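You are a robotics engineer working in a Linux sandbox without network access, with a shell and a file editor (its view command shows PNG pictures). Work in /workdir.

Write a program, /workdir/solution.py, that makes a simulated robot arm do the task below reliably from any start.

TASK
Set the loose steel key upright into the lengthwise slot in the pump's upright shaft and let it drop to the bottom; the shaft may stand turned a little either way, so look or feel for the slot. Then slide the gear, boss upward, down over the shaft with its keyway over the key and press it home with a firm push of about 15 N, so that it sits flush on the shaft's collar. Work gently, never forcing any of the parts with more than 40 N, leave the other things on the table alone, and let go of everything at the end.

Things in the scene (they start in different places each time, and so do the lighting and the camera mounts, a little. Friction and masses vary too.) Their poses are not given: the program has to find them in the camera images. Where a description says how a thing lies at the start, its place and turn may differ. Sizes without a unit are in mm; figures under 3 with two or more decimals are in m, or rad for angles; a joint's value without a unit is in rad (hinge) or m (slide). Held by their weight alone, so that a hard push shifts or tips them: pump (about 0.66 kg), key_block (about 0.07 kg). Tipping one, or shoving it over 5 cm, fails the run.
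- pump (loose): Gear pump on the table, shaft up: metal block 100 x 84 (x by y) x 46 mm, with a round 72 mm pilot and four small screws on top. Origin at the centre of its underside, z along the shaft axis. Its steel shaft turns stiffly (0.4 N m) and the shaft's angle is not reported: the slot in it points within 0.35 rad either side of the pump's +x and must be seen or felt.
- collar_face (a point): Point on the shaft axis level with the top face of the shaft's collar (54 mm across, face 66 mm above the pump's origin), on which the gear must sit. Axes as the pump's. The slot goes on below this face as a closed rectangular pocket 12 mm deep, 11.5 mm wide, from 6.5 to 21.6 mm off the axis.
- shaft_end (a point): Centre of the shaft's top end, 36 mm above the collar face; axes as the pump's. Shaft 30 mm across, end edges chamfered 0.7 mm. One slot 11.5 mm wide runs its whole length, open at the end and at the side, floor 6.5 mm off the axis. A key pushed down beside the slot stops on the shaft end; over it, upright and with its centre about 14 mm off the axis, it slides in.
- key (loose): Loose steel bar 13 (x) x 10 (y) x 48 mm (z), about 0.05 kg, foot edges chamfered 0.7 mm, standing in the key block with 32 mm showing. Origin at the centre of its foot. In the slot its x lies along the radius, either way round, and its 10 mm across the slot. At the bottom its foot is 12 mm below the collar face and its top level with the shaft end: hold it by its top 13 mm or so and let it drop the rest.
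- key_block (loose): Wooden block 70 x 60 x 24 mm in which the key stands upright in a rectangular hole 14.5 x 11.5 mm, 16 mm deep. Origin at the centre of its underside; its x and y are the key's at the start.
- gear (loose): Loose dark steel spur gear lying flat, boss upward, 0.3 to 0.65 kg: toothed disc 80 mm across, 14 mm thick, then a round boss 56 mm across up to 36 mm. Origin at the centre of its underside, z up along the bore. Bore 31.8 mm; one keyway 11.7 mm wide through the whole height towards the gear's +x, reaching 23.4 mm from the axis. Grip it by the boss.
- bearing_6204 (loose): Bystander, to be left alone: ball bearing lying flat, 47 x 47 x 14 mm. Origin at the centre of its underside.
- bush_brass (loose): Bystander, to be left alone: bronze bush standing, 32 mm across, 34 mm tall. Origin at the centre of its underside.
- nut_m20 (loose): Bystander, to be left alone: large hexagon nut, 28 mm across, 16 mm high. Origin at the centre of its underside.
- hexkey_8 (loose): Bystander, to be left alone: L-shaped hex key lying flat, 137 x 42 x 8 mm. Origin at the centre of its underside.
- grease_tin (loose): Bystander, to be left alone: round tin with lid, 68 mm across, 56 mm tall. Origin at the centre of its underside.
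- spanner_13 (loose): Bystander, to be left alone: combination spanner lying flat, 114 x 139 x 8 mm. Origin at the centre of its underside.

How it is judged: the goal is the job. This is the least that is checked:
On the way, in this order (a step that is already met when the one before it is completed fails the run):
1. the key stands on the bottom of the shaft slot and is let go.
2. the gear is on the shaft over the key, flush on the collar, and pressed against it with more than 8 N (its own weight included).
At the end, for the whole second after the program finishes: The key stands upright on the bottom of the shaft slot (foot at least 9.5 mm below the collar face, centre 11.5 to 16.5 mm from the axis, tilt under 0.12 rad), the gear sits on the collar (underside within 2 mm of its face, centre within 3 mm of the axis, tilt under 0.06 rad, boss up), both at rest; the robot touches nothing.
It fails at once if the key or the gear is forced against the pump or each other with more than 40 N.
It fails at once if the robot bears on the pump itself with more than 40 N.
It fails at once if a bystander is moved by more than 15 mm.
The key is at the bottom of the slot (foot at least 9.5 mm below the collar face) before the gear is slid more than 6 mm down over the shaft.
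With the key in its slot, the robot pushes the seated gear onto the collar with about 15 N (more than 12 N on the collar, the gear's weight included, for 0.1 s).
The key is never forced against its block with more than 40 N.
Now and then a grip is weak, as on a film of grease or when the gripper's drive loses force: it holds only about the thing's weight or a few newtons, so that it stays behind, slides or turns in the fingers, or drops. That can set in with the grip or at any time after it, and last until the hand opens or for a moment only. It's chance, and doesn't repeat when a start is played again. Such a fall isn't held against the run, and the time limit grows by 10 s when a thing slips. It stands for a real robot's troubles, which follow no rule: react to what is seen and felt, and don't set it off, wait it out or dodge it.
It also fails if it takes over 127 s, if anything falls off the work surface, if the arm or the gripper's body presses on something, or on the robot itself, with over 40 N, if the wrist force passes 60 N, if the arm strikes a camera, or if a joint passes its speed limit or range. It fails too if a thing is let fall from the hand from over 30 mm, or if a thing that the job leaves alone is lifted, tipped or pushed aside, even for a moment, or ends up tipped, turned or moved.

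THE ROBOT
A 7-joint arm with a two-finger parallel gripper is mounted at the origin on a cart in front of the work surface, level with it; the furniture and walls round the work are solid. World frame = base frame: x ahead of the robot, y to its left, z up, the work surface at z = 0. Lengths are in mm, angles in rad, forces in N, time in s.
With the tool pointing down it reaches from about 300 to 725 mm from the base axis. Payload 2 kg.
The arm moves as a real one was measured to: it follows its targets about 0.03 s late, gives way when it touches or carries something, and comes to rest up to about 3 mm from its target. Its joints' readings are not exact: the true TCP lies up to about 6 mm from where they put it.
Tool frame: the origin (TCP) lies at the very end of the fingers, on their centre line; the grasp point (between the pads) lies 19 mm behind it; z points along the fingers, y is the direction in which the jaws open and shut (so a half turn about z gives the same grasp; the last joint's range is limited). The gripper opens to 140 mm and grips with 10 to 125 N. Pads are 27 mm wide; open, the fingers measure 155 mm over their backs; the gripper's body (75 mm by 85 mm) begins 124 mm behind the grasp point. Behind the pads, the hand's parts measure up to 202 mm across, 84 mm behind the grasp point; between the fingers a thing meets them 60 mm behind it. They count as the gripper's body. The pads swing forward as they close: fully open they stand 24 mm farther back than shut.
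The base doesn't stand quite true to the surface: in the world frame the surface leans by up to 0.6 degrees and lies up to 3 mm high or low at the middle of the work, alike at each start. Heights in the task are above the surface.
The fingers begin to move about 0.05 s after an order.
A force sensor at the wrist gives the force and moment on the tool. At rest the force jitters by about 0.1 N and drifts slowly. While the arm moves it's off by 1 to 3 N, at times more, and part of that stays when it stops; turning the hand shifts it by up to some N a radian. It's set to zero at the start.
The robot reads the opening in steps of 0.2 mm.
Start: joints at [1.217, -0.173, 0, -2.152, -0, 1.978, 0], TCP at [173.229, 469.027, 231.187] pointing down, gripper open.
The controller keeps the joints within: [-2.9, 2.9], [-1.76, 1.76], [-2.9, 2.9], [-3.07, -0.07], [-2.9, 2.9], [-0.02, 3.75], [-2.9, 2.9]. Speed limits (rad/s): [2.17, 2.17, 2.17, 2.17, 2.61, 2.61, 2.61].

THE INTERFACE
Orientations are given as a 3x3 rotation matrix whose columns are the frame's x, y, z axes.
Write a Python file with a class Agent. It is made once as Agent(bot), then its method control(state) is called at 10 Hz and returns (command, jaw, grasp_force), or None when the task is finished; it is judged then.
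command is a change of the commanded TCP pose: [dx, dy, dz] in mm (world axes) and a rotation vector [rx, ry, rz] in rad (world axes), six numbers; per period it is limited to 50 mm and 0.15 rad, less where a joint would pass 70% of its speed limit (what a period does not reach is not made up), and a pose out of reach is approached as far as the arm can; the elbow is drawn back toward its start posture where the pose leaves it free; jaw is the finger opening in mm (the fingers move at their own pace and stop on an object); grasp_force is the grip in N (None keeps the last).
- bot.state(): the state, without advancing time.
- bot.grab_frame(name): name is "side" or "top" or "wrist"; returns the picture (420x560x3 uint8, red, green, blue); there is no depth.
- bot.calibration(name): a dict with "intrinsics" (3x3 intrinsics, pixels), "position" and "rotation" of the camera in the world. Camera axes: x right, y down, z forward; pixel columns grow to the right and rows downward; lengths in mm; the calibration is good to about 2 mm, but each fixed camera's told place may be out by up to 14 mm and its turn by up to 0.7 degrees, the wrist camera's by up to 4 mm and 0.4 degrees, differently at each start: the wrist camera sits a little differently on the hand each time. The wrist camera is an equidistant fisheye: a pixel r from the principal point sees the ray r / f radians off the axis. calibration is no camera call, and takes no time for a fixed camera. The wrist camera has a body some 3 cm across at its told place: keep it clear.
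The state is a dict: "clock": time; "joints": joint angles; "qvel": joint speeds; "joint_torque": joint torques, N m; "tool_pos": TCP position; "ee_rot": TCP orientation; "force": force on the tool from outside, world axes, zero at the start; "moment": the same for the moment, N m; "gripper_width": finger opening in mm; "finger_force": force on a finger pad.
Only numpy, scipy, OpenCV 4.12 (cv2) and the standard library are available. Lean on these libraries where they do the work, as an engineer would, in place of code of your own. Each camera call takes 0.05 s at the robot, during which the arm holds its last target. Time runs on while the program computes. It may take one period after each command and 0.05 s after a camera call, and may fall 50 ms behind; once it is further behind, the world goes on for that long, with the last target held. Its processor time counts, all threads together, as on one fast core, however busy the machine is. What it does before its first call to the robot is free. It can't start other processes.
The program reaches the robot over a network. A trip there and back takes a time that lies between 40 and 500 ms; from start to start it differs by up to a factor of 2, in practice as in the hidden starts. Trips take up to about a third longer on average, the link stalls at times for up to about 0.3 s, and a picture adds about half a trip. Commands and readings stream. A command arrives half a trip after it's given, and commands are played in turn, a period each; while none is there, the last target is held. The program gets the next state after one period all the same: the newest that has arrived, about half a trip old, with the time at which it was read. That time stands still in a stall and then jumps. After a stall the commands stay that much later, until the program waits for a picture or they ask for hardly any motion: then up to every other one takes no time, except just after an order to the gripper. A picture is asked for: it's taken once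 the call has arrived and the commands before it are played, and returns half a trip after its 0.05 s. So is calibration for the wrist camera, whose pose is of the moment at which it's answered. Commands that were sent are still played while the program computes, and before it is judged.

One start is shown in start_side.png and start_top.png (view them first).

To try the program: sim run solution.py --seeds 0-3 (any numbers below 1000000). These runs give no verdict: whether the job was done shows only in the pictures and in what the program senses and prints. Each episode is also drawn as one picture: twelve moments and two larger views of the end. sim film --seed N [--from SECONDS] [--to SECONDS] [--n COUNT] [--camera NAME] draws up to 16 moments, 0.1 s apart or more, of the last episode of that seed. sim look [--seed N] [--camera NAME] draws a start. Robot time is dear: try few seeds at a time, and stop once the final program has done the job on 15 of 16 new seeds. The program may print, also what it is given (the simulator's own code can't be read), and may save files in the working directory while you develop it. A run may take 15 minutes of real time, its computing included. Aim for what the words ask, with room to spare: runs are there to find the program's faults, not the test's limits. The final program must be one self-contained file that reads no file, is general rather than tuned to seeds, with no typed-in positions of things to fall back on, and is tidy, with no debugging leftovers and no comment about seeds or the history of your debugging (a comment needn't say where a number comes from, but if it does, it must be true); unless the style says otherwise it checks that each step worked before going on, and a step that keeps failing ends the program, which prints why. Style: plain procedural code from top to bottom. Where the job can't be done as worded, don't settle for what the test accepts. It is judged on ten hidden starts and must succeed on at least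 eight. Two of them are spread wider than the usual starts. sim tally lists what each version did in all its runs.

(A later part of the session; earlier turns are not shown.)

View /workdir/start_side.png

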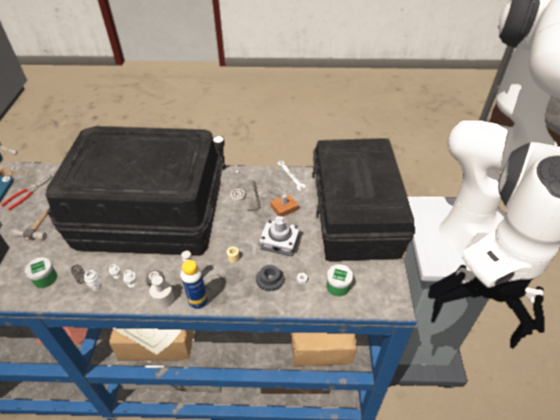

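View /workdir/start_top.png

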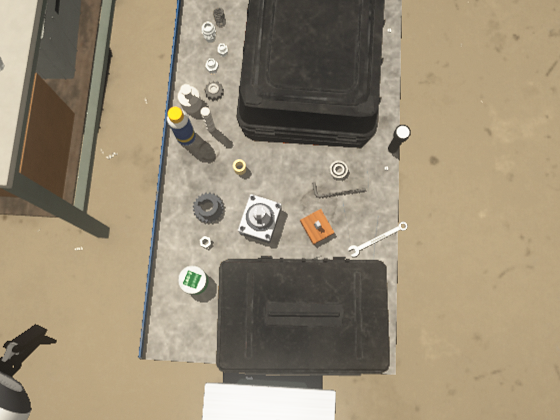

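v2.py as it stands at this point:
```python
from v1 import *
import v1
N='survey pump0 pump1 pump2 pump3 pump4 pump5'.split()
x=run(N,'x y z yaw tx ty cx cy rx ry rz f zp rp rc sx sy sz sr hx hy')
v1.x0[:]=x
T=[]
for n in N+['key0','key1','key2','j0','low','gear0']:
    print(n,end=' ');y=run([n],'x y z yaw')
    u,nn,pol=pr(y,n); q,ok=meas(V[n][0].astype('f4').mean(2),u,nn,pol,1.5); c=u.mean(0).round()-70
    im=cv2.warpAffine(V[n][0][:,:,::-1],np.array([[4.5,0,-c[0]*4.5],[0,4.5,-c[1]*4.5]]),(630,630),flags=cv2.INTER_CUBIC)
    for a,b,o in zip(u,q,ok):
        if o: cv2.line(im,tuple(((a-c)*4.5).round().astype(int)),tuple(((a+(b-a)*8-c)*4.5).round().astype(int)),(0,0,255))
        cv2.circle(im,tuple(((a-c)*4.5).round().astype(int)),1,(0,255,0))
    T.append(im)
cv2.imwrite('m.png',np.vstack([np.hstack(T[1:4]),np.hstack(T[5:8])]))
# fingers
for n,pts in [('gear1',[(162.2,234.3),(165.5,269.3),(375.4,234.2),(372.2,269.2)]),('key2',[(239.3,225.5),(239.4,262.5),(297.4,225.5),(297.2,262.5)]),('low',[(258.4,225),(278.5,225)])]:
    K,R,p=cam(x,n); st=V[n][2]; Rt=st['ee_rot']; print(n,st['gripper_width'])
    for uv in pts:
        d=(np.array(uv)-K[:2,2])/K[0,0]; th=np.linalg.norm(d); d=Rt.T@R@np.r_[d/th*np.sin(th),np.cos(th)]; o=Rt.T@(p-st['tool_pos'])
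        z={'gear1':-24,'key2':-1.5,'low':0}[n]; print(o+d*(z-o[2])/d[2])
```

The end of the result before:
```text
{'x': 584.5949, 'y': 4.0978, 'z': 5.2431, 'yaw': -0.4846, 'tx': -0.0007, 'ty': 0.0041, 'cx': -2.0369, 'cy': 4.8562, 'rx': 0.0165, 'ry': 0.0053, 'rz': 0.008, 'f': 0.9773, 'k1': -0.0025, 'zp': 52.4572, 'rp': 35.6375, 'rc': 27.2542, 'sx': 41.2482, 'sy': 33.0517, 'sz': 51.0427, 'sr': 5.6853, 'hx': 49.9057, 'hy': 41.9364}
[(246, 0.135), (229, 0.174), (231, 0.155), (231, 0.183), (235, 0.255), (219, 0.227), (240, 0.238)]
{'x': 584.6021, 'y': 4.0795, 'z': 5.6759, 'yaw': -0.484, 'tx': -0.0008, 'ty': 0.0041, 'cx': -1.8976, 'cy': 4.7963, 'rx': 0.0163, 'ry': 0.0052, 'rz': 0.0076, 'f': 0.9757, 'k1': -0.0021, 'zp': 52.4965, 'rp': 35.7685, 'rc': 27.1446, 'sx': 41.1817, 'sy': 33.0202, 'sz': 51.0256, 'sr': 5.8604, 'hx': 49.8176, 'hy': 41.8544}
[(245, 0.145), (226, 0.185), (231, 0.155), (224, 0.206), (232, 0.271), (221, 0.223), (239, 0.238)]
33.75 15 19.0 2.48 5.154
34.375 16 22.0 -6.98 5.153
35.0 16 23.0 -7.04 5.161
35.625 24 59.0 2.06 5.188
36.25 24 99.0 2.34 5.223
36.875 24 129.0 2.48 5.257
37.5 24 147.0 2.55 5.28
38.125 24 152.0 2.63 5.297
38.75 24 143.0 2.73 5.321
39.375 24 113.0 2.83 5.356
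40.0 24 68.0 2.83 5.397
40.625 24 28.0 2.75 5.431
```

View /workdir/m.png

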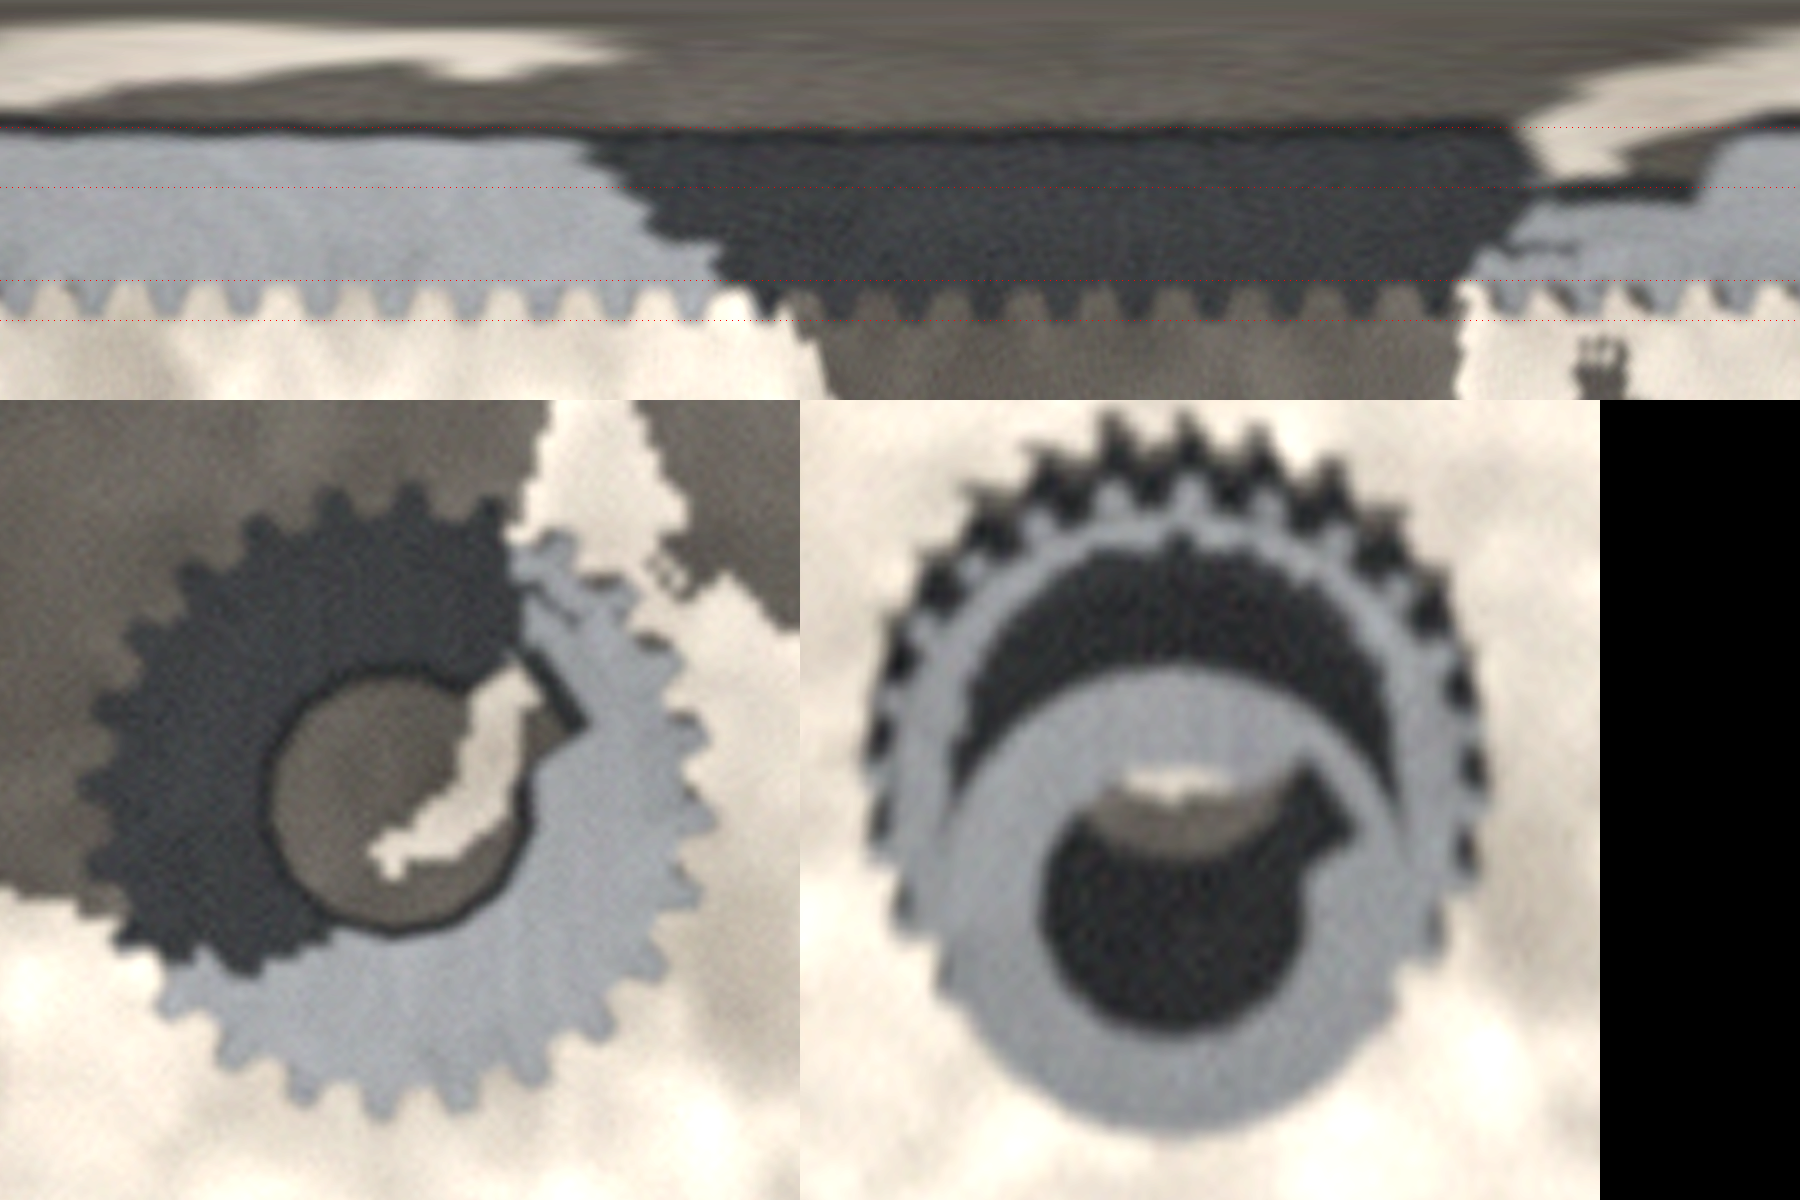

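```bash
cd /workdir; cat > part1.py <<'E'
"""Set a key into the slot of a pump shaft, then press a gear home over it.

The top camera tells roughly where the parts are. The wrist camera measures them by fitting
edge models, and the force sensor guards every approach.

Units are mm, rad, N and s. A pose is [x, y, z, yaw, lean about x, lean about y]. The functions
that move the robot are generators which yield one command per control period.
"""
from types import SimpleNamespace

import cv2
import numpy as np
from scipy.optimize import least_squares

# The parts; heights count from each part's underside.
PLATE_Z, PILOT_Z, COLLAR_Z, SHAFT_Z = 46.0, 52.0, 66.0, 102.0
PILOT_R, COLLAR_R, SHAFT_R = 36.0, 27.0, 15.0
SLOT_FLOOR, SLOT_END, SLOT_HALF = 6.5, 21.6, 5.75
KEY_X, KEY_Y, KEY_LENGTH = 13.0, 10.0, 48.0
BLOCK_Z, BLOCK_HOLE_Z = 24.0, 8.0
DISC_Z, BOSS_Z = 14.0, 36.0
TIP_R, ROOT_R, BOSS_R, BORE_R = 40.0, 35.5, 28.0, 15.9
KEYWAY_END, KEYWAY_HALF = 23.4, 5.85
TEETH = 24
PITCH = 2 * np.pi / TEETH
TOOTH_ANGLES = PITCH * np.array([0.2, 0.38, 0.62, 0.8])
TOOTH_RADII = np.array([ROOT_R, TIP_R, TIP_R, ROOT_R])

# The robot, and how it handles the parts.
PAD_HALF = 13.5
REACH = 715.0
GRIP_FORCE = 38.0
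PRESS_FORCE = 15.0
TOUCH_FORCE = 2.5
KEY_HOLD = 11.0     # length of the key between the pads
KEY_SEAT_R = 14.0   # distance of the seated key's centre from the shaft axis
GEAR_HOLD = 15.5    # height of the TCP over the held gear's underside
TRAVEL_Z = 150.0
ATTEMPTS = 4

UP = np.array([0.0, 0.0, 1.0])
POINT_DOWN = np.diag([1.0, -1.0, -1.0])


class Setback(Exception):
    """A step did not work; the message says why."""


# ---------------------------------------------------------------- geometry

def rotation(vector):
    return cv2.Rodrigues(np.array(vector, float))[0]


def wrap(angle, period=2 * np.pi):
    return (angle + period / 2) % period - period / 2


def heading(yaw):
    return np.array([np.cos(yaw), np.sin(yaw), 0.0])


def upright(point, yaw):
    return np.r_[point, yaw, 0.0, 0.0]


def at_height(pose, z):
    return np.r_[pose[:2], z, pose[3:]]


def attitude(pose):
    return rotation([pose[4], pose[5], 0]) @ rotation(UP * pose[3])


def to_world(pose, points):
    return np.asarray(points, float) @ attitude(pose).T + pose[:3]


def to_local(pose, points):
    return (points - pose[:3]) @ attitude(pose)


def sight_line(points, eye, z):
    """Where the lines from the eye through the points cross the height z."""
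    return points + (eye - points) * (z - points[:, 2:]) / (eye[2] - points[:, 2:])


# ---------------------------------------------------------------- cameras

def make_view(picture, intrinsics, position, turn, jaw=None):
    """A picture with the pose of its fixed camera or, if jaw is given, of the hand."""
    rgb = picture.astype(np.float32) + 4
    red, blue = rgb[..., 0], rgb[..., 2]
    channels = {"light": (rgb.mean(axis=2) / 255) ** 2,
                "red": (red / 255) ** 2,
                "not wood": np.minimum(blue / red, 1.0)}
    return SimpleNamespace(picture=picture, channels=channels, intrinsics=np.array(intrinsics),
                           position=np.array(position), turn=np.array(turn), jaw=jaw)


def hand_axes(scene, view):
    return rotation(scene["hand error"]) @ view.turn


def camera_pose(scene, view):
    if view.jaw is None:
        return view.position, view.turn
    axes = hand_axes(scene, view)
    return view.position + axes @ scene["mount"][:3], axes @ rotation(scene["mount"][3:])


def eye_of(scene, view):
    return camera_pose(scene, view)[0]


def project(scene, view, points):
    eye, axes = camera_pose(scene, view)
    rays = (points.reshape(-1, 3) - eye) @ axes
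    flat = rays[:, :2] / np.maximum(rays[:, 2:], 1.0)
    if view.jaw is not None:
        flat = cv2.fisheye.distortPoints(flat[None], np.eye(3), np.zeros(4))[0] * scene["zoom"]
    pixels = flat * view.intrinsics[0, 0] + view.intrinsics[:2, 2]
    return pixels.reshape(points.shape[:-1] + (2,))


def sample(image, pixels):
    return cv2.remap(image, pixels.astype(np.float32), None, cv2.INTER_CUBIC,
                     borderMode=cv2.BORDER_REPLICATE)


# ---------------------------------------------------------------- edge models
# An edge is a pair of close points; seen from above, its brighter side lies to the right.

def circle(radius, centre=(0, 0)):
    angles = np.linspace(0, 2 * np.pi, int(2.4 * radius))
    return np.c_[np.cos(angles), np.sin(angles)] * radius + centre


def rectangle(half_x, half_y, centre=(0, 0)):
    return np.array([[1, -1], [1, 1], [-1, 1], [-1, -1], [1, -1]]) * [half_x, half_y] + centre


def outline(corners, z=0.0, step=3.0, margin=0.0):
    """Edges along a polyline, keeping a margin from its corners."""
    edges = []
    corners = np.c_[corners, np.full(len(corners), z)]
    for start, end in zip(corners, corners[1:]):
        length = np.linalg.norm(end - start)
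        count = max(1, round((length - 2 * margin) / step))
        for along in margin + (np.arange(count) + 0.5) / count * (length - 2 * margin):
            edges.append(start + np.outer([along, along + 0.1], end - start) / length)
    return np.array(edges)


def bright_side(edges):
    return np.cross(edges[:, 1] - edges[:, 0], UP) * 10


def silhouette(edges, eye, bottom, top):
    """The outline of a dark upright prism: its foot where the wall shows, else its top."""
    wall_shows = np.sum((eye - edges[:, 0]) * bright_side(edges), axis=1) > 0
    return edges + np.where(wall_shows, bottom, top)[:, None, None] * UP


def tooth_corners():
    angles = (np.arange(TEETH)[:, None] * PITCH + TOOTH_ANGLES).ravel()
    corners = np.c_[np.cos(angles), np.sin(angles)] * np.tile(TOOTH_RADII, TEETH)[:, None]
    return np.vstack([corners, corners[0]])


PLATE_EDGES = outline(rectangle(49.8, 41.8)[::-1], PLATE_Z, step=4, margin=5)
COLLAR_EDGES = outline(circle(COLLAR_R)[::-1], COLLAR_Z)
PILOT_EDGES = outline(circle(PILOT_R - 0.2))
SCREW_EDGES = np.vstack([outline(circle(6.0, corner)) for corner in rectangle(41, 33)[:4]])
POCKET_EDGES = outline(rectangle((SLOT_END - SLOT_FLOOR) / 2, SLOT_HALF,
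                                 ((SLOT_END + SLOT_FLOOR) / 2, 0)), COLLAR_Z, step=1, margin=1)
BLOCK_EDGES = outline(rectangle(35, 30), margin=3)
KEY_EDGES = outline(rectangle(KEY_X / 2, KEY_Y / 2), step=1, margin=1.5)
TOOTH_EDGES = outline(tooth_corners())
BORE_EDGES = outline(circle(BORE_R)[-4:2:-1], step=1.5)
KEYWAY_EDGES = outline([[BORE_R - 1, KEYWAY_HALF], [KEYWAY_END, KEYWAY_HALF],
                        [KEYWAY_END, -KEYWAY_HALF], [BORE_R - 1, -KEYWAY_HALF]], step=1, margin=1)


def tip_rise(jaw):
    """How far the finger tips stand behind the TCP: they swing on links 100 mm long."""
    return 99.9 - np.sqrt(100.0 ** 2 - (jaw / 2 - 5) ** 2)


def behind_fingers(scene, view, points):
    in_hand = (points - view.position) @ hand_axes(scene, view)
    x, y, _ = sight_line(in_hand, scene["mount"][:3], -tip_rise(view.jaw)).T
    outward = np.abs(y) - view.jaw / 2
    between = (outward < -2) & (x < 60) & (view.jaw > 20)
    return ~between & (x > -PAD_HALF - 6 + np.clip((outward - 9) / 2, 0, 18))


def behind_shaft(pump, eye, points):
    points, eye = to_local(pump, points), to_local(pump, eye)
    return np.any([np.hypot(*sight_line(points, eye, z).T[:2]) < SHAFT_R + 2
                   for z in (COLLAR_Z + 18, SHAFT_Z)], axis=0)


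def behind_gear(gear, eye, points):
    points, eye = to_local(gear, points), to_local(gear, eye)
    hidden = np.zeros(len(points), bool)
    for z in (0, 5, 10, DISC_Z, 25, BOSS_Z):
        x, y, _ = sight_line(points, eye, z).T
        radius = np.hypot(x, y)
        rim = np.interp(np.arctan2(y, x) % PITCH, TOOTH_ANGLES, TOOTH_RADII)
        keyway = (x > 0) & (x < KEYWAY_END) & (np.abs(y) < KEYWAY_HALF)
        hidden |= (radius < (rim if z <= DISC_Z else BOSS_R)) & (radius > BORE_R) & ~keyway
    return hidden


# A model gives the edges that a view should show, in the frame that `placed` uses for its name.

def placed(scene, view, name, points):
    if name == "fingers":
        return points @ (hand_axes(scene, view) @ POINT_DOWN).T + view.position
    if name == "slot":
        return to_world(slot_pose(scene), points)
    return to_world(scene[name], points)


def slot_pose(scene):
    return np.r_[scene["pump"][:3], scene["slot"], scene["pump"][4:]]


def finger_model(scene, view):
    inner, z = view.jaw / 2, tip_rise(view.jaw)
    left = outline([[-PAD_HALF, inner + 5.5], [-PAD_HALF, inner + 1.5]], z, step=0.4)
    if view.jaw > 20:
        left = np.vstack([left, outline([[-11, inner], [11, inner]], z, step=1)])
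    return np.vstack([left, left[:, ::-1] * [1, -1, 1]])


def pump_model(scene, view):
    pump, eye = scene["pump"], eye_of(scene, view)
    edges = np.vstack([PLATE_EDGES, COLLAR_EDGES,
                       silhouette(PILOT_EDGES, to_local(pump, eye), PLATE_Z, PILOT_Z),
                       silhouette(SCREW_EDGES, to_local(pump, eye), PLATE_Z, PILOT_Z - 1)])
    points = to_world(pump, edges[:, 0])
    hidden = behind_shaft(pump, eye, points)
    if scene["gear"][2] > PLATE_Z:
        for z in (0, DISC_Z):
            crossing = sight_line(points, eye, scene["gear"][2] + z)
            hidden |= np.linalg.norm(crossing[:, :2] - scene["gear"][:2], axis=1) < TIP_R + 2
    return edges[~hidden]


def slot_model(scene, view):
    eye = to_local(slot_pose(scene), eye_of(scene, view))
    x, y, _ = sight_line(POCKET_EDGES[:, 0], eye, SHAFT_Z).T
    through_slot = (x > SLOT_FLOOR) & (np.abs(y) < SLOT_HALF + 0.2)
    return POCKET_EDGES[through_slot | (x > SHAFT_R - 1)]


def block_model(scene, view):
    return silhouette(BLOCK_EDGES, to_local(scene["block"], eye_of(scene, view)), 0, BLOCK_Z)


def key_model(scene, view):
    eye = to_local(scene["key"], eye_of(scene, view))
    return silhouette(KEY_EDGES, eye, BLOCK_Z - BLOCK_HOLE_Z, KEY_LENGTH)[:, ::-1]


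def gear_model(scene, view):
    gear, eye = scene["gear"], eye_of(scene, view)
    hole = np.vstack([BORE_EDGES, KEYWAY_EDGES])
    edges = np.vstack([silhouette(TOOTH_EDGES, to_local(gear, eye), 0, DISC_Z),
                       silhouette(hole, to_local(gear, eye), 0, BOSS_Z)])
    return edges[~behind_gear(gear, eye, to_world(gear, edges[:, 0] + 0.5 * bright_side(edges)))]


MODELS = {"fingers": (finger_model, "light"), "pump": (pump_model, "light"),
          "slot": (slot_model, "light"), "gear": (gear_model, "red"),
          "block": (block_model, "not wood"), "key": (key_model, "not wood")}


# ---------------------------------------------------------------- finding and fitting

def plan_view(scene, view, channel, centre, half, step):
    """The picture laid onto the level plane through centre, and the points of that plane."""
    offsets = np.arange(-half, half + step / 2, step)
    x, y = np.meshgrid(offsets, offsets)
    points = np.dstack([x, y, 0 * x]) + centre
    return sample(view.channels[channel], project(scene, view, points)), points


def slopes(image):
    """Brightness gradients, saturated so that a shadow's edge counts no more than a part's."""
    image = np.log(np.maximum(image, 1e-3))
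    slope = np.dstack([cv2.Sobel(image, -1, 1, 0), cv2.Sobel(image, -1, 0, 1)]) / 8
    return slope / np.sqrt(np.sum(slope ** 2, axis=2, keepdims=True) + 0.1 ** 2)


def search(scene, view, channel, edges, centre, radius, yaws, step=1.0, allowed=None):
    """Slide and turn a flat pattern of edges about centre; return the best score, point and yaw."""
    size = int(np.hypot(edges[..., 0], edges[..., 1]).max() / step) + 2
    image, points = plan_view(scene, view, channel, centre, radius + size * step, step)
    field, points = slopes(image), points[size:-size, size:-size]
    mask = None if allowed is None else allowed(points).astype(np.uint8)
    found = []
    for yaw in yaws:
        turned = edges @ rotation(UP * yaw).T
        column, row = (np.round(turned[:, 0, :2] / step).astype(int) + size).T
        pattern = np.zeros((2 * size + 1, 2 * size + 1, 2), np.float32)
        np.add.at(pattern, (row, column), bright_side(turned)[:, :2] / len(edges))
        _, score, _, (column, row) = cv2.minMaxLoc(
            cv2.matchTemplate(field, pattern, cv2.TM_CCORR), mask)
        found.append((score, points[row, column], yaw))
    return max(found, key=lambda item: item[0])


def match_edges(scene, view, name, window):
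    """Look for each edge of a model within window pixels of where the scene puts it."""
    model, channel = MODELS[name]
    edges = model(scene, view)
    if name != "fingers":
        edges = edges[~behind_fingers(scene, view, placed(scene, view, name, edges[:, 0]))]
    if len(edges) == 0:
        return SimpleNamespace(points=[], share=0.0)
    pixels = project(scene, view, placed(scene, view, name, edges))
    normals = (pixels[:, 1] - pixels[:, 0])[:, ::-1] * [-1, 1]
    normals /= np.linalg.norm(normals, axis=1, keepdims=True)
    shifts = np.arange(-window - 1, window + 1.05, 0.1)
    profile = sample(view.channels[channel], pixels[:, :1] + normals[:, None] * shifts[:, None])
    profile = cv2.blur(profile, (5, 1))
    shifts, dark, bright = shifts[10:-10], profile[:, :-20], profile[:, 20:]
    rise = bright - dark
    peak = (rise >= np.roll(rise, 1, axis=1)) & (rise > np.roll(rise, -1, axis=1))
    peak[:, [0, -1]] = False
    contrast = peak * rise / (np.abs(bright + dark) + 0.01)
    best = np.argmax(contrast * (1 - 0.5 * (shifts / window) ** 2), axis=1)
    seen = contrast[np.arange(len(best)), best] > 0.08
    found = pixels[:, 0] + normals * shifts[best, None]
    return SimpleNamespace(view=view, name=name, points=edges[seen, 0], pixels=found[seen],
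                           normals=normals[seen], share=seen.mean())


def agreement(scene, view, name):
    """The share of a model's edges that show where the scene puts them."""
    return match_edges(scene, view, name, 0.9).share


def fit(scene, sightings, spreads, windows=(3, 2, 1.5)):
    """Adjust the scene to the (view, model name) sightings.

    spreads says for each entry of the scene how far its values may be out; 0 holds one fixed.
    """
    start = np.concatenate([scene[name] for name in spreads])
    spread = np.concatenate(list(spreads.values()))
    splits = np.cumsum([len(values) for values in spreads.values()])[:-1]
    free = spread > 0

    def adjust(change):
        values = start.copy()
        values[free] += change * spread[free]
        scene.update(zip(spreads, np.split(values, splits)))

    def misfit(change, matches):
        adjust(change)
        errors = [change]
        for match in matches:
            pixels = project(scene, match.view, placed(scene, match.view, match.name, match.points))
            errors.append(np.sum((pixels - match.pixels) * match.normals, axis=1))
        return np.concatenate(errors)

    change = np.zeros(free.sum())
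    for window in windows:
        matches = [match_edges(scene, view, name, window) for view, name in sightings]
        matches = [match for match in matches if len(match.points)]
        weights = 2 / np.hypot(1, misfit(change, matches) / (window / 4))
        weights[:len(change)] = 1
        change = least_squares(lambda c: weights * misfit(c, matches), change, method="lm",
                               ftol=1e-2).x
        adjust(change)


def find_parts(scene, top):
    """Put the rough poses of the pump, the key block and the gear into the scene."""
    def in_reach(points):
        return np.abs(np.hypot(points[..., 0], points[..., 1]) - 520) < 230

    def beside_pump(points):
        return in_reach(points) & (np.linalg.norm(points[..., :2] - scene["pump"][:2], axis=2) > 70)

    gear_edges = np.vstack([outline(circle((TIP_R + ROOT_R) / 2)), outline(circle(BORE_R - 3)[::-1])])
    half_turn = np.arange(0, np.pi, 0.1)
    for name, edges, z, yaws, allowed in (
            ("pump", PUMP_PATTERN, PLATE_Z, half_turn, in_reach),
            ("block", BLOCK_EDGES, BLOCK_Z, half_turn, beside_pump),
            ("gear", gear_edges, DISC_Z, [0.0], beside_pump)):
        score, point, yaw = search(scene, top, MODELS[name][1], edges, [400, 0, z], 400, yaws,
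                                   step=2.5, allowed=allowed)
        scene[name] = upright(point - z * UP, yaw)
        scene[name + " score"] = score


PUMP_PATTERN = np.vstack([PLATE_EDGES, PILOT_EDGES, SCREW_EDGES])


def furniture_gaps(view):
    """Each pixel's distance from the large dark shapes in a fixed camera's picture."""
    light = cv2.medianBlur(view.picture.max(axis=2), 5)
    dark = (light < 0.55 * np.median(light)).astype(np.uint8)
    dark = cv2.morphologyEx(dark, cv2.MORPH_CLOSE, np.ones((3, 3)))
    dark = cv2.morphologyEx(dark, cv2.MORPH_OPEN, cv2.getStructuringElement(cv2.MORPH_ELLIPSE, (33, 33)))
    return (cv2.distanceTransform(1 - dark, cv2.DIST_L2, 5)
            - cv2.distanceTransform(dark, cv2.DIST_L2, 5))
E
cat > t1.py <<'E'
from part1 import *
import pickle,time
k=pickle.load(open('d/p0.pkl','rb'))['top'][1]
T=[]
for s in range(10,46):
    im=cv2.imread(f'looks/top_{s}.png'); v=make_view(im[:,:,::-1].copy(),k['intrinsics'],k['position'],k['rotation']); sc={}
    t=time.process_time();find_parts(sc,v); print(s,[round(sc[n+' score'],2) for n in('pump','block','gear')],round(time.process_time()-t,2))
    g=furniture_gaps(v); im[(g>0)&(g<1.5)]=(255,0,255)
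    for n,e in(('pump',PLATE_EDGES),('block',BLOCK_EDGES+24*UP),('gear',TOOTH_EDGES+14*UP)):
        for u in project(sc,v,to_world(sc[n],e[:,0])).round().astype(int): cv2.circle(im,tuple(u),0,(0,0,255))
    T.append(im[90:310,130:430])
cv2.imwrite('m.png',np.vstack([np.hstack(T[k*6:k*6+6]) for k in range(6)]))
E
python3 t1.py
```

View /workdir/m.png

```text
10 [0.9, 0.96, 0.84] 1.56
11 [0.85, 0.93, 0.67] 1.55
12 [0.87, 0.92, 0.83] 1.51
13 [0.85, 0.94, 0.72] 1.48
14 [0.79, 0.95, 0.73] 1.52
15 [0.85, 0.9, 0.71] 1.47
16 [0.81, 0.97, 0.79] 1.46
17 [0.91, 0.94, 0.58] 1.59
18 [0.83, 0.96, 0.8] 1.52
19 [0.88, 0.97, 0.79] 1.54
20 [0.89, 0.93, 0.53] 1.55
21 [0.84, 0.94, 0.74] 1.57
22 [0.9, 0.97, 0.8] 1.53
23 [0.94, 0.97, 0.67] 1.54
24 [0.93, 0.93, 0.72] 1.56
25 [0.84, 0.94, 0.46] 1.57
26 [0.82, 0.96, 0.77] 1.52
27 [0.84, 0.92, 0.67] 1.52
28 [0.85, 0.89, 0.61] 1.52
29 [0.94, 0.92, 0.82] 1.47
30 [0.87, 0.96, 0.79] 1.41
31 [0.78, 0.93, 0.58] 1.44
32 [0.87, 0.95, 0.8] 1.46
33 [0.91, 0.92, 0.69] 1.49
34 [0.88, 0.91, 0.63] 1.52
35 [0.85, 0.93, 0.73] 1.54
36 [0.9, 0.95, 0.77] 1.54
37 [0.91, 0.95, 0.82] 1.49
38 [0.87, 0.94, 0.65] 1.53
39 [0.79, 0.96, 0.7] 1.55
40 [0.83, 0.94, 0.75] 1.57
41 [0.94, 0.94, 0.76] 1.57
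42 [0.92, 0.95, 0.66] 1.55
43 [0.82, 0.97, 0.77] 1.59
44 [0.85, 0.92, 0.65] 1.55
45 [0.94, 0.94, 0.67] 1.51
```

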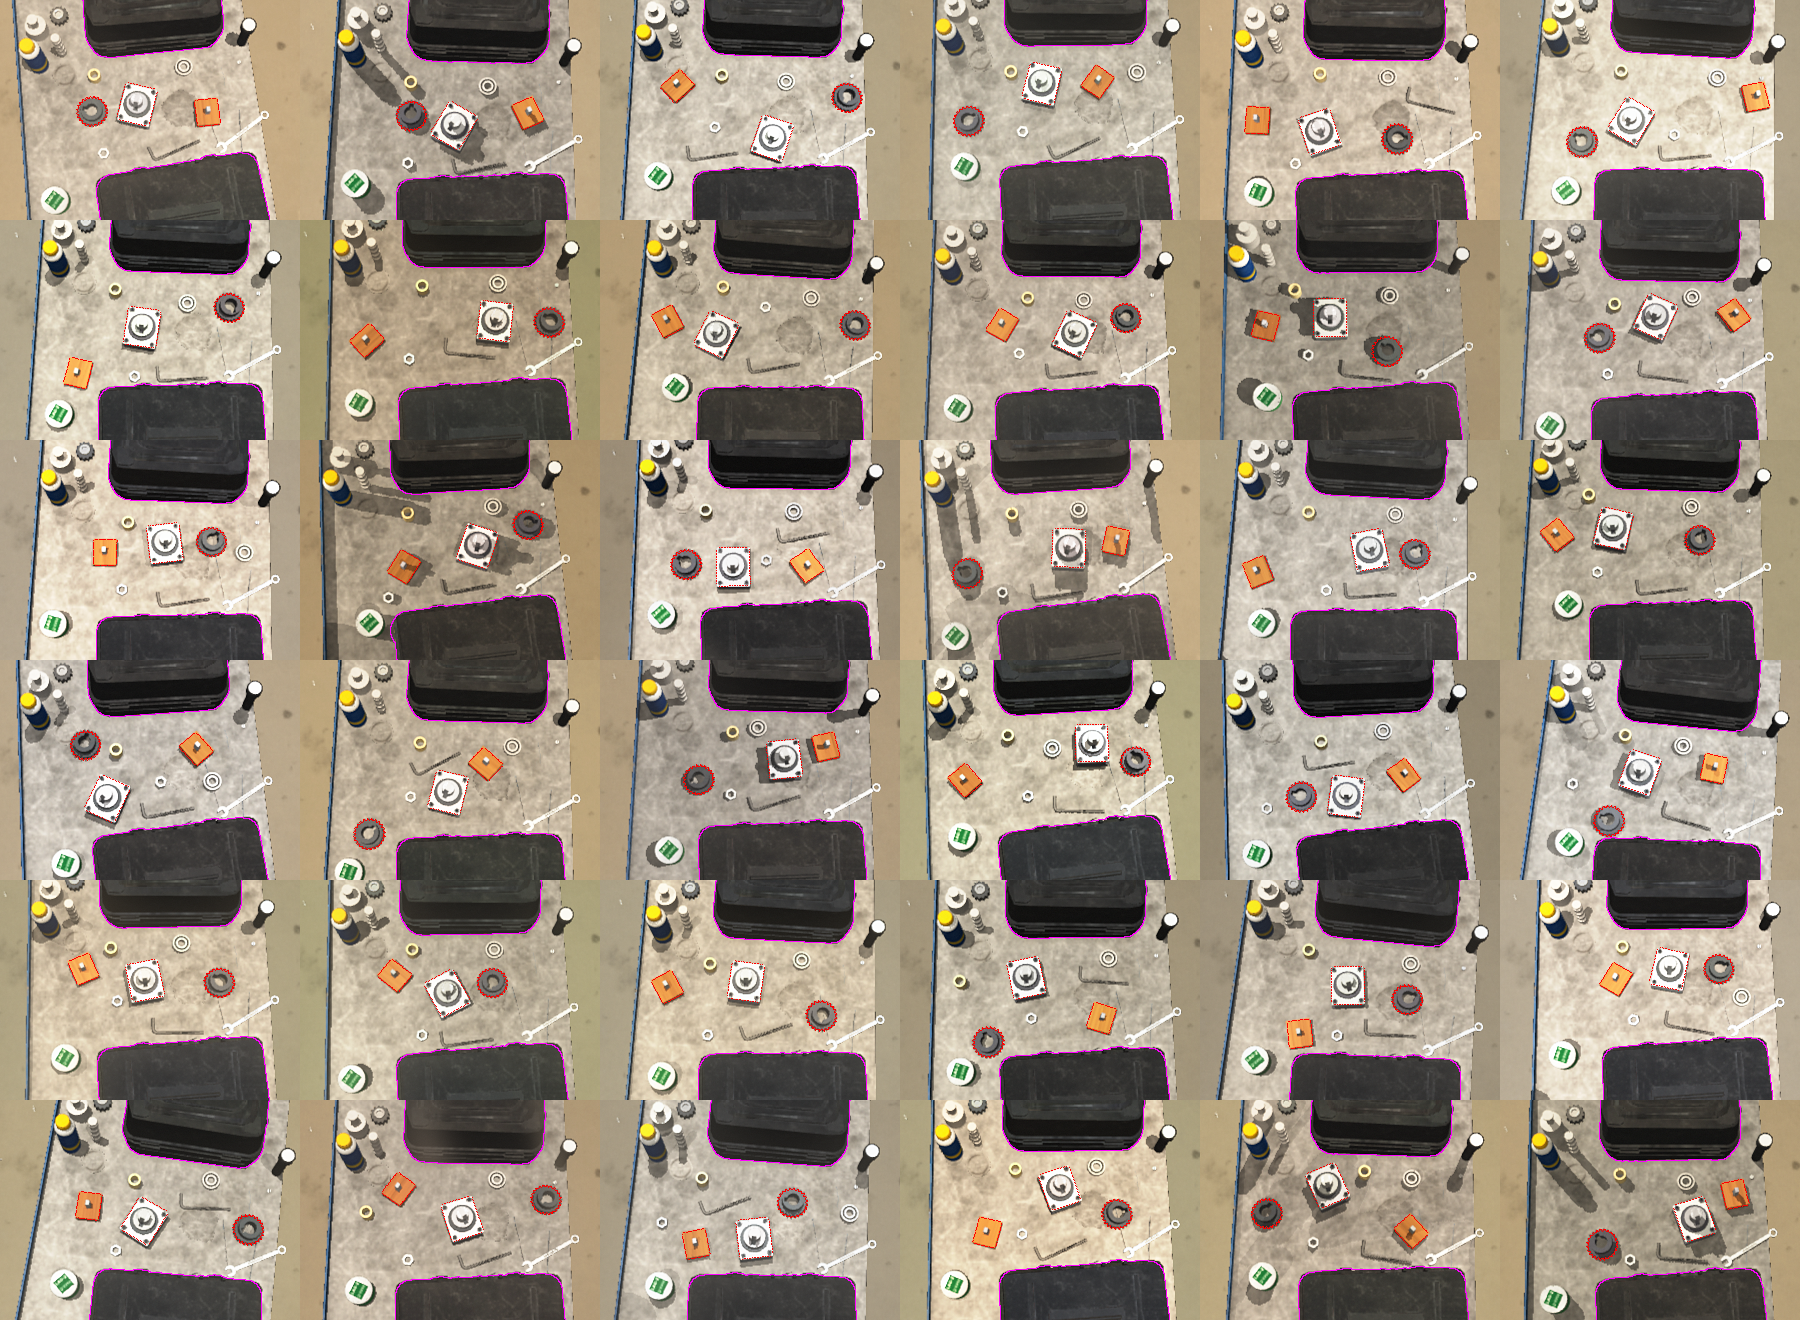

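```bash
cd /workdir; cat > viz.py <<'E'
import numpy as np,cv2
def tile(S,sc,v,names,half=70,size=480,txt='',c=None):
    E=[]
    for n in names:
        e=S.MODELS[n][0](sc,v)
        if n!='fingers': e=e[~S.behind_fingers(sc,v,S.placed(sc,v,n,e[:,0]))]
        if len(e): E.append(S.project(sc,v,S.placed(sc,v,n,e[:,0])))
    if c is None: c=(E[0].min(0)+E[0].max(0))/2 if E else np.array([272,210])
    c=np.array(c)-half; k=size/2/half
    im=cv2.warpAffine(v.picture[:,:,::-1].copy(),np.array([[k,0,-c[0]*k],[0,k,-c[1]*k]]),(size,size),flags=cv2.INTER_CUBIC)
    im=(255*(im/255)**.7).astype('u1')
    for U,col in zip(E,[(0,255,0),(0,0,255),(255,255,0),(0,255,255)]):
        for a in U: cv2.circle(im,tuple(((a-c)*k).round().astype(int)),1,col,-1)
    cv2.putText(im,txt,(4,16),0,.55,(0,255,255),1)
    return im
def sheet(T,n=4,f='m.png'):
    T=T+[T[0]*0]*(-len(T)%n)
    cv2.imwrite(f,np.vstack([np.hstack(T[k:k+n]) for k in range(0,len(T),n)]))
E
cat > t2.py <<'E'
from part1 import *
import part1 as S,pickle,time
from viz import *
cv2.setNumThreads(1)
np.set_printoptions(precision=4,suppress=True,linewidth=200)
P,L=pickle.load(open('d/p1.pkl','rb'))
V={n:make_view(im,k['intrinsics'],st['tool_pos'],st['ee_rot'],st['gripper_width']) for n,im,k,st in P}
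_,_,k,st=P[0];R=st['ee_rot']
for N in (['survey','pump3','pump1'],['survey','pump3','pump5','pump1'],'survey pump0 pump1 pump2 pump3 pump4 pump5'.split()):
    sc={'mount':np.r_[R.T@(k['position']-st['tool_pos']),cv2.Rodrigues(R.T@k['rotation'])[0].ravel()],'zoom':np.ones(1),'hand error':np.zeros(3),'gear':np.zeros(6)}
    t=time.process_time()
    s,p,y=search(sc,V['survey'],'light',PUMP_PATTERN,[593,8,46],40,np.arange(2.5,2.9,.04));sc['pump']=upright(p-46*UP,y)
    fit(sc,[(V['survey'],'pump')],{'pump':[5,5,3,.05,0,0]})
    F=[(V[n],'fingers') for n in N+['key0','low']]
    fit(sc,F,{'mount':[3,3,3,.01,.01,.005]},(14,8,4))
    fit(sc,F+[(V[n],'pump') for n in N],{'mount':[3,3,3,.015,.015,.01],'zoom':[.015],'hand error':[.007]*3,'pump':[9,9,5,.05,.01,.01]},(8,4,2,1.5))
    print(time.process_time()-t,s,sc,[round(agreement(sc,*f),2) for f in F])
for v,n in F[-3:]:
    m=match_edges(sc,v,n,2); print(np.sum((project(sc,v,placed(sc,v,n,m.points))-m.pixels)*m.normals,1).round(1)[::3])
T=[]
for n in N:
    A=sc['pump'][3]+np.r_[np.arange(-.45,.45,.03),np.pi+np.arange(-.45,.45,.03)]
    a=[agreement({**sc,'slot':[x]},V[n],'slot') for x in A]; sc['slot']=A[[np.argmax(a)]]
    fit(sc,[(V[n],'slot')],{'slot':[.1]},(2,1.5)); print(n,max(a),sc['slot'])
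T+=[tile(S,sc,V[n],['pump','slot']) for n in ('pump0','pump1','pump3')]+[tile(S,sc,V['key0'],['fingers'])]
for n in ('gear0','gear1','gear2'):
    t=time.process_time()
    s,p,y=search(sc,V[n],'red',TOOTH_EDGES,[596,209,14],40,np.arange(6)*PITCH/6);sc['gear']=upright(p-14*UP,y)
    fit(sc,[(V[n],'gear')],{'gear':[3,3,3,.05,0,0]},(2,1.5))
    a=[agreement({**sc,'gear':sc['gear']+upright(0*UP,i*PITCH)},V[n],'gear') for i in range(24)]; sc['gear'][3]+=np.argmax(a)*PITCH
    fit(sc,[(V[n],'gear')],{'gear':[3,3,3,.05,0,0]},(2,1.5)); print(n,s,np.sort(a)[-3:],sc['gear'],time.process_time()-t); T.append(tile(S,sc,V[n],['gear']))
for n in ('key0','key1','key2'):
    s,p,y=search(sc,V[n],'not wood',BLOCK_EDGES,[678,-168,24],40,np.arange(0,.8,.04));sc['block']=upright(p-24*UP,y)
    fit(sc,[(V[n],'block')],{'block':[3,3,3,.05,0,0]},(5,3,1.5)); sc['key']=sc['block']+upright(8*UP,0)
    fit(sc,[(V[n],'key')],{'key':[1,1,0,.02,0,0]}); print(n,s,sc['block'],sc['key'],agreement(sc,V[n],'block'),agreement(sc,V[n],'key')); T.append(tile(S,sc,V[n],['block','key']))
im,k=pickle.load(open('d/p0.pkl','rb'))['side'];g=furniture_gaps(make_view(im,k['intrinsics'],0,0));im=im.copy();im[(g>0)&(g<1.5)]=(255,0,255);T.append(cv2.resize(im[:,:,::-1],(480,480)))
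sheet(T)
E
OMP_NUM_THREADS=1 python3 t2.py
```

View /workdir/m.png

```text
0.204567371 0.9325571060180664 {'mount': array([ -71.9225,   -1.4394, -218.3758,   -0.1597,    0.1721,   -1.5612]), 'zoom': array([0.9824]), 'hand error': array([ 0.0034, -0.0113,  0.0047]), 'gear': array([0., 0., 0., 0., 0., 0.]), 'pump': array([585.6402,   3.7382,  -2.5073,   2.6667,  -0.0015,  -0.0036])} [np.float64(1.0), np.float64(1.0), np.float64(1.0), np.float64(1.0), np.float64(1.0)]
0.22913576200000008 0.9325571060180664 {'mount': array([ -72.7773,   -1.9253, -218.7009,   -0.1642,    0.1733,   -1.5605]), 'zoom': array([0.9851]), 'hand error': array([ 0.0105, -0.0061, -0.0041]), 'gear': array([0., 0., 0., 0., 0., 0.]), 'pump': array([585.4303,   5.2472,  -3.0357,   2.657 ,   0.0055,  -0.0017])} [np.float64(1.0), np.float64(1.0), np.float64(1.0), np.float64(1.0), np.float64(1.0), np.float64(1.0)]
0.35325168399999995 0.9325571060180664 {'mount': array([ -72.7624,   -2.0669, -218.3328,   -0.165 ,    0.1732,   -1.5605]), 'zoom': array([0.9834]), 'hand error': array([ 0.0113, -0.0056, -0.0043]), 'gear': array([0., 0., 0., 0., 0., 0.]), 'pump': array([585.3343,   5.1862,  -2.8656,   2.6573,   0.0036,  -0.0005])} [np.float64(1.0), np.float64(1.0), np.float64(0.98), np.float64(1.0), np.float64(1.0), np.float64(1.0), np.float64(1.0), np.float64(1.0), np.float64(1.0)]
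[ 0.   0.   0.   0.  -0.1 -0.2  0.   0.1  0.  -0.1  0.1  0.1  0.   0.  -0.1 -0.1  0.1  0.   0.   0.2  0.   0.1]
[ 0.1  0.1  0.1  0.2  0.4  0.4  0.1  0.1  0.2  0.2  0.2  0.  -0.1 -0.1  0.1  0.2  0.1  0.2 -0.1  0.1  0.3  0.4]
[0.4 0.4 0.3 0.3 0.1 0.2 0.4]
survey 0.9318181818181818 [2.8648]
pump0 0.8913043478260869 [2.8843]
pump1 1.0 [2.863]
pump2 0.7391304347826086 [2.8716]
pump3 0.8461538461538461 [2.8533]
pump4 0.5454545454545454 [2.8808]
pump5 0.8125 [2.8825]
gear0 0.6229358911514282 [0.8041 0.8283 0.8724] [589.5485 206.9123   2.8108   5.6728   0.       0.    ] 0.05067891999999996
gear1 0.6823597550392151 [0.7865 0.7889 0.8483] [589.4944 207.2389   0.1967   5.6722   0.       0.    ] 0.04993209100000007
gear2 0.7748202681541443 [0.8772 0.9167 0.943 ] [590.5121 207.1462   0.5139   5.6709   0.       0.    ] 0.051843279999999936
key0 0.8067969083786011 [ 670.2332 -162.6579    2.475     0.3849    0.        0.    ] [ 669.0367 -162.8488   10.475     0.3887    0.        0.    ] 1.0 1.0
key1 0.7262113094329834 [ 670.8584 -162.8482    0.8579    0.3823    0.        0.    ] [ 669.7744 -163.1275    8.8579    0.3848    0.        0.    ] 1.0 0.9705882352941176
key2 0.6048101186752319 [ 670.7159 -162.91      0.9445    0.3838    0.        0.    ] [ 669.7306 -163.3494    8.9445    0.3833    0.        0.    ] 1.0 1.0
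```

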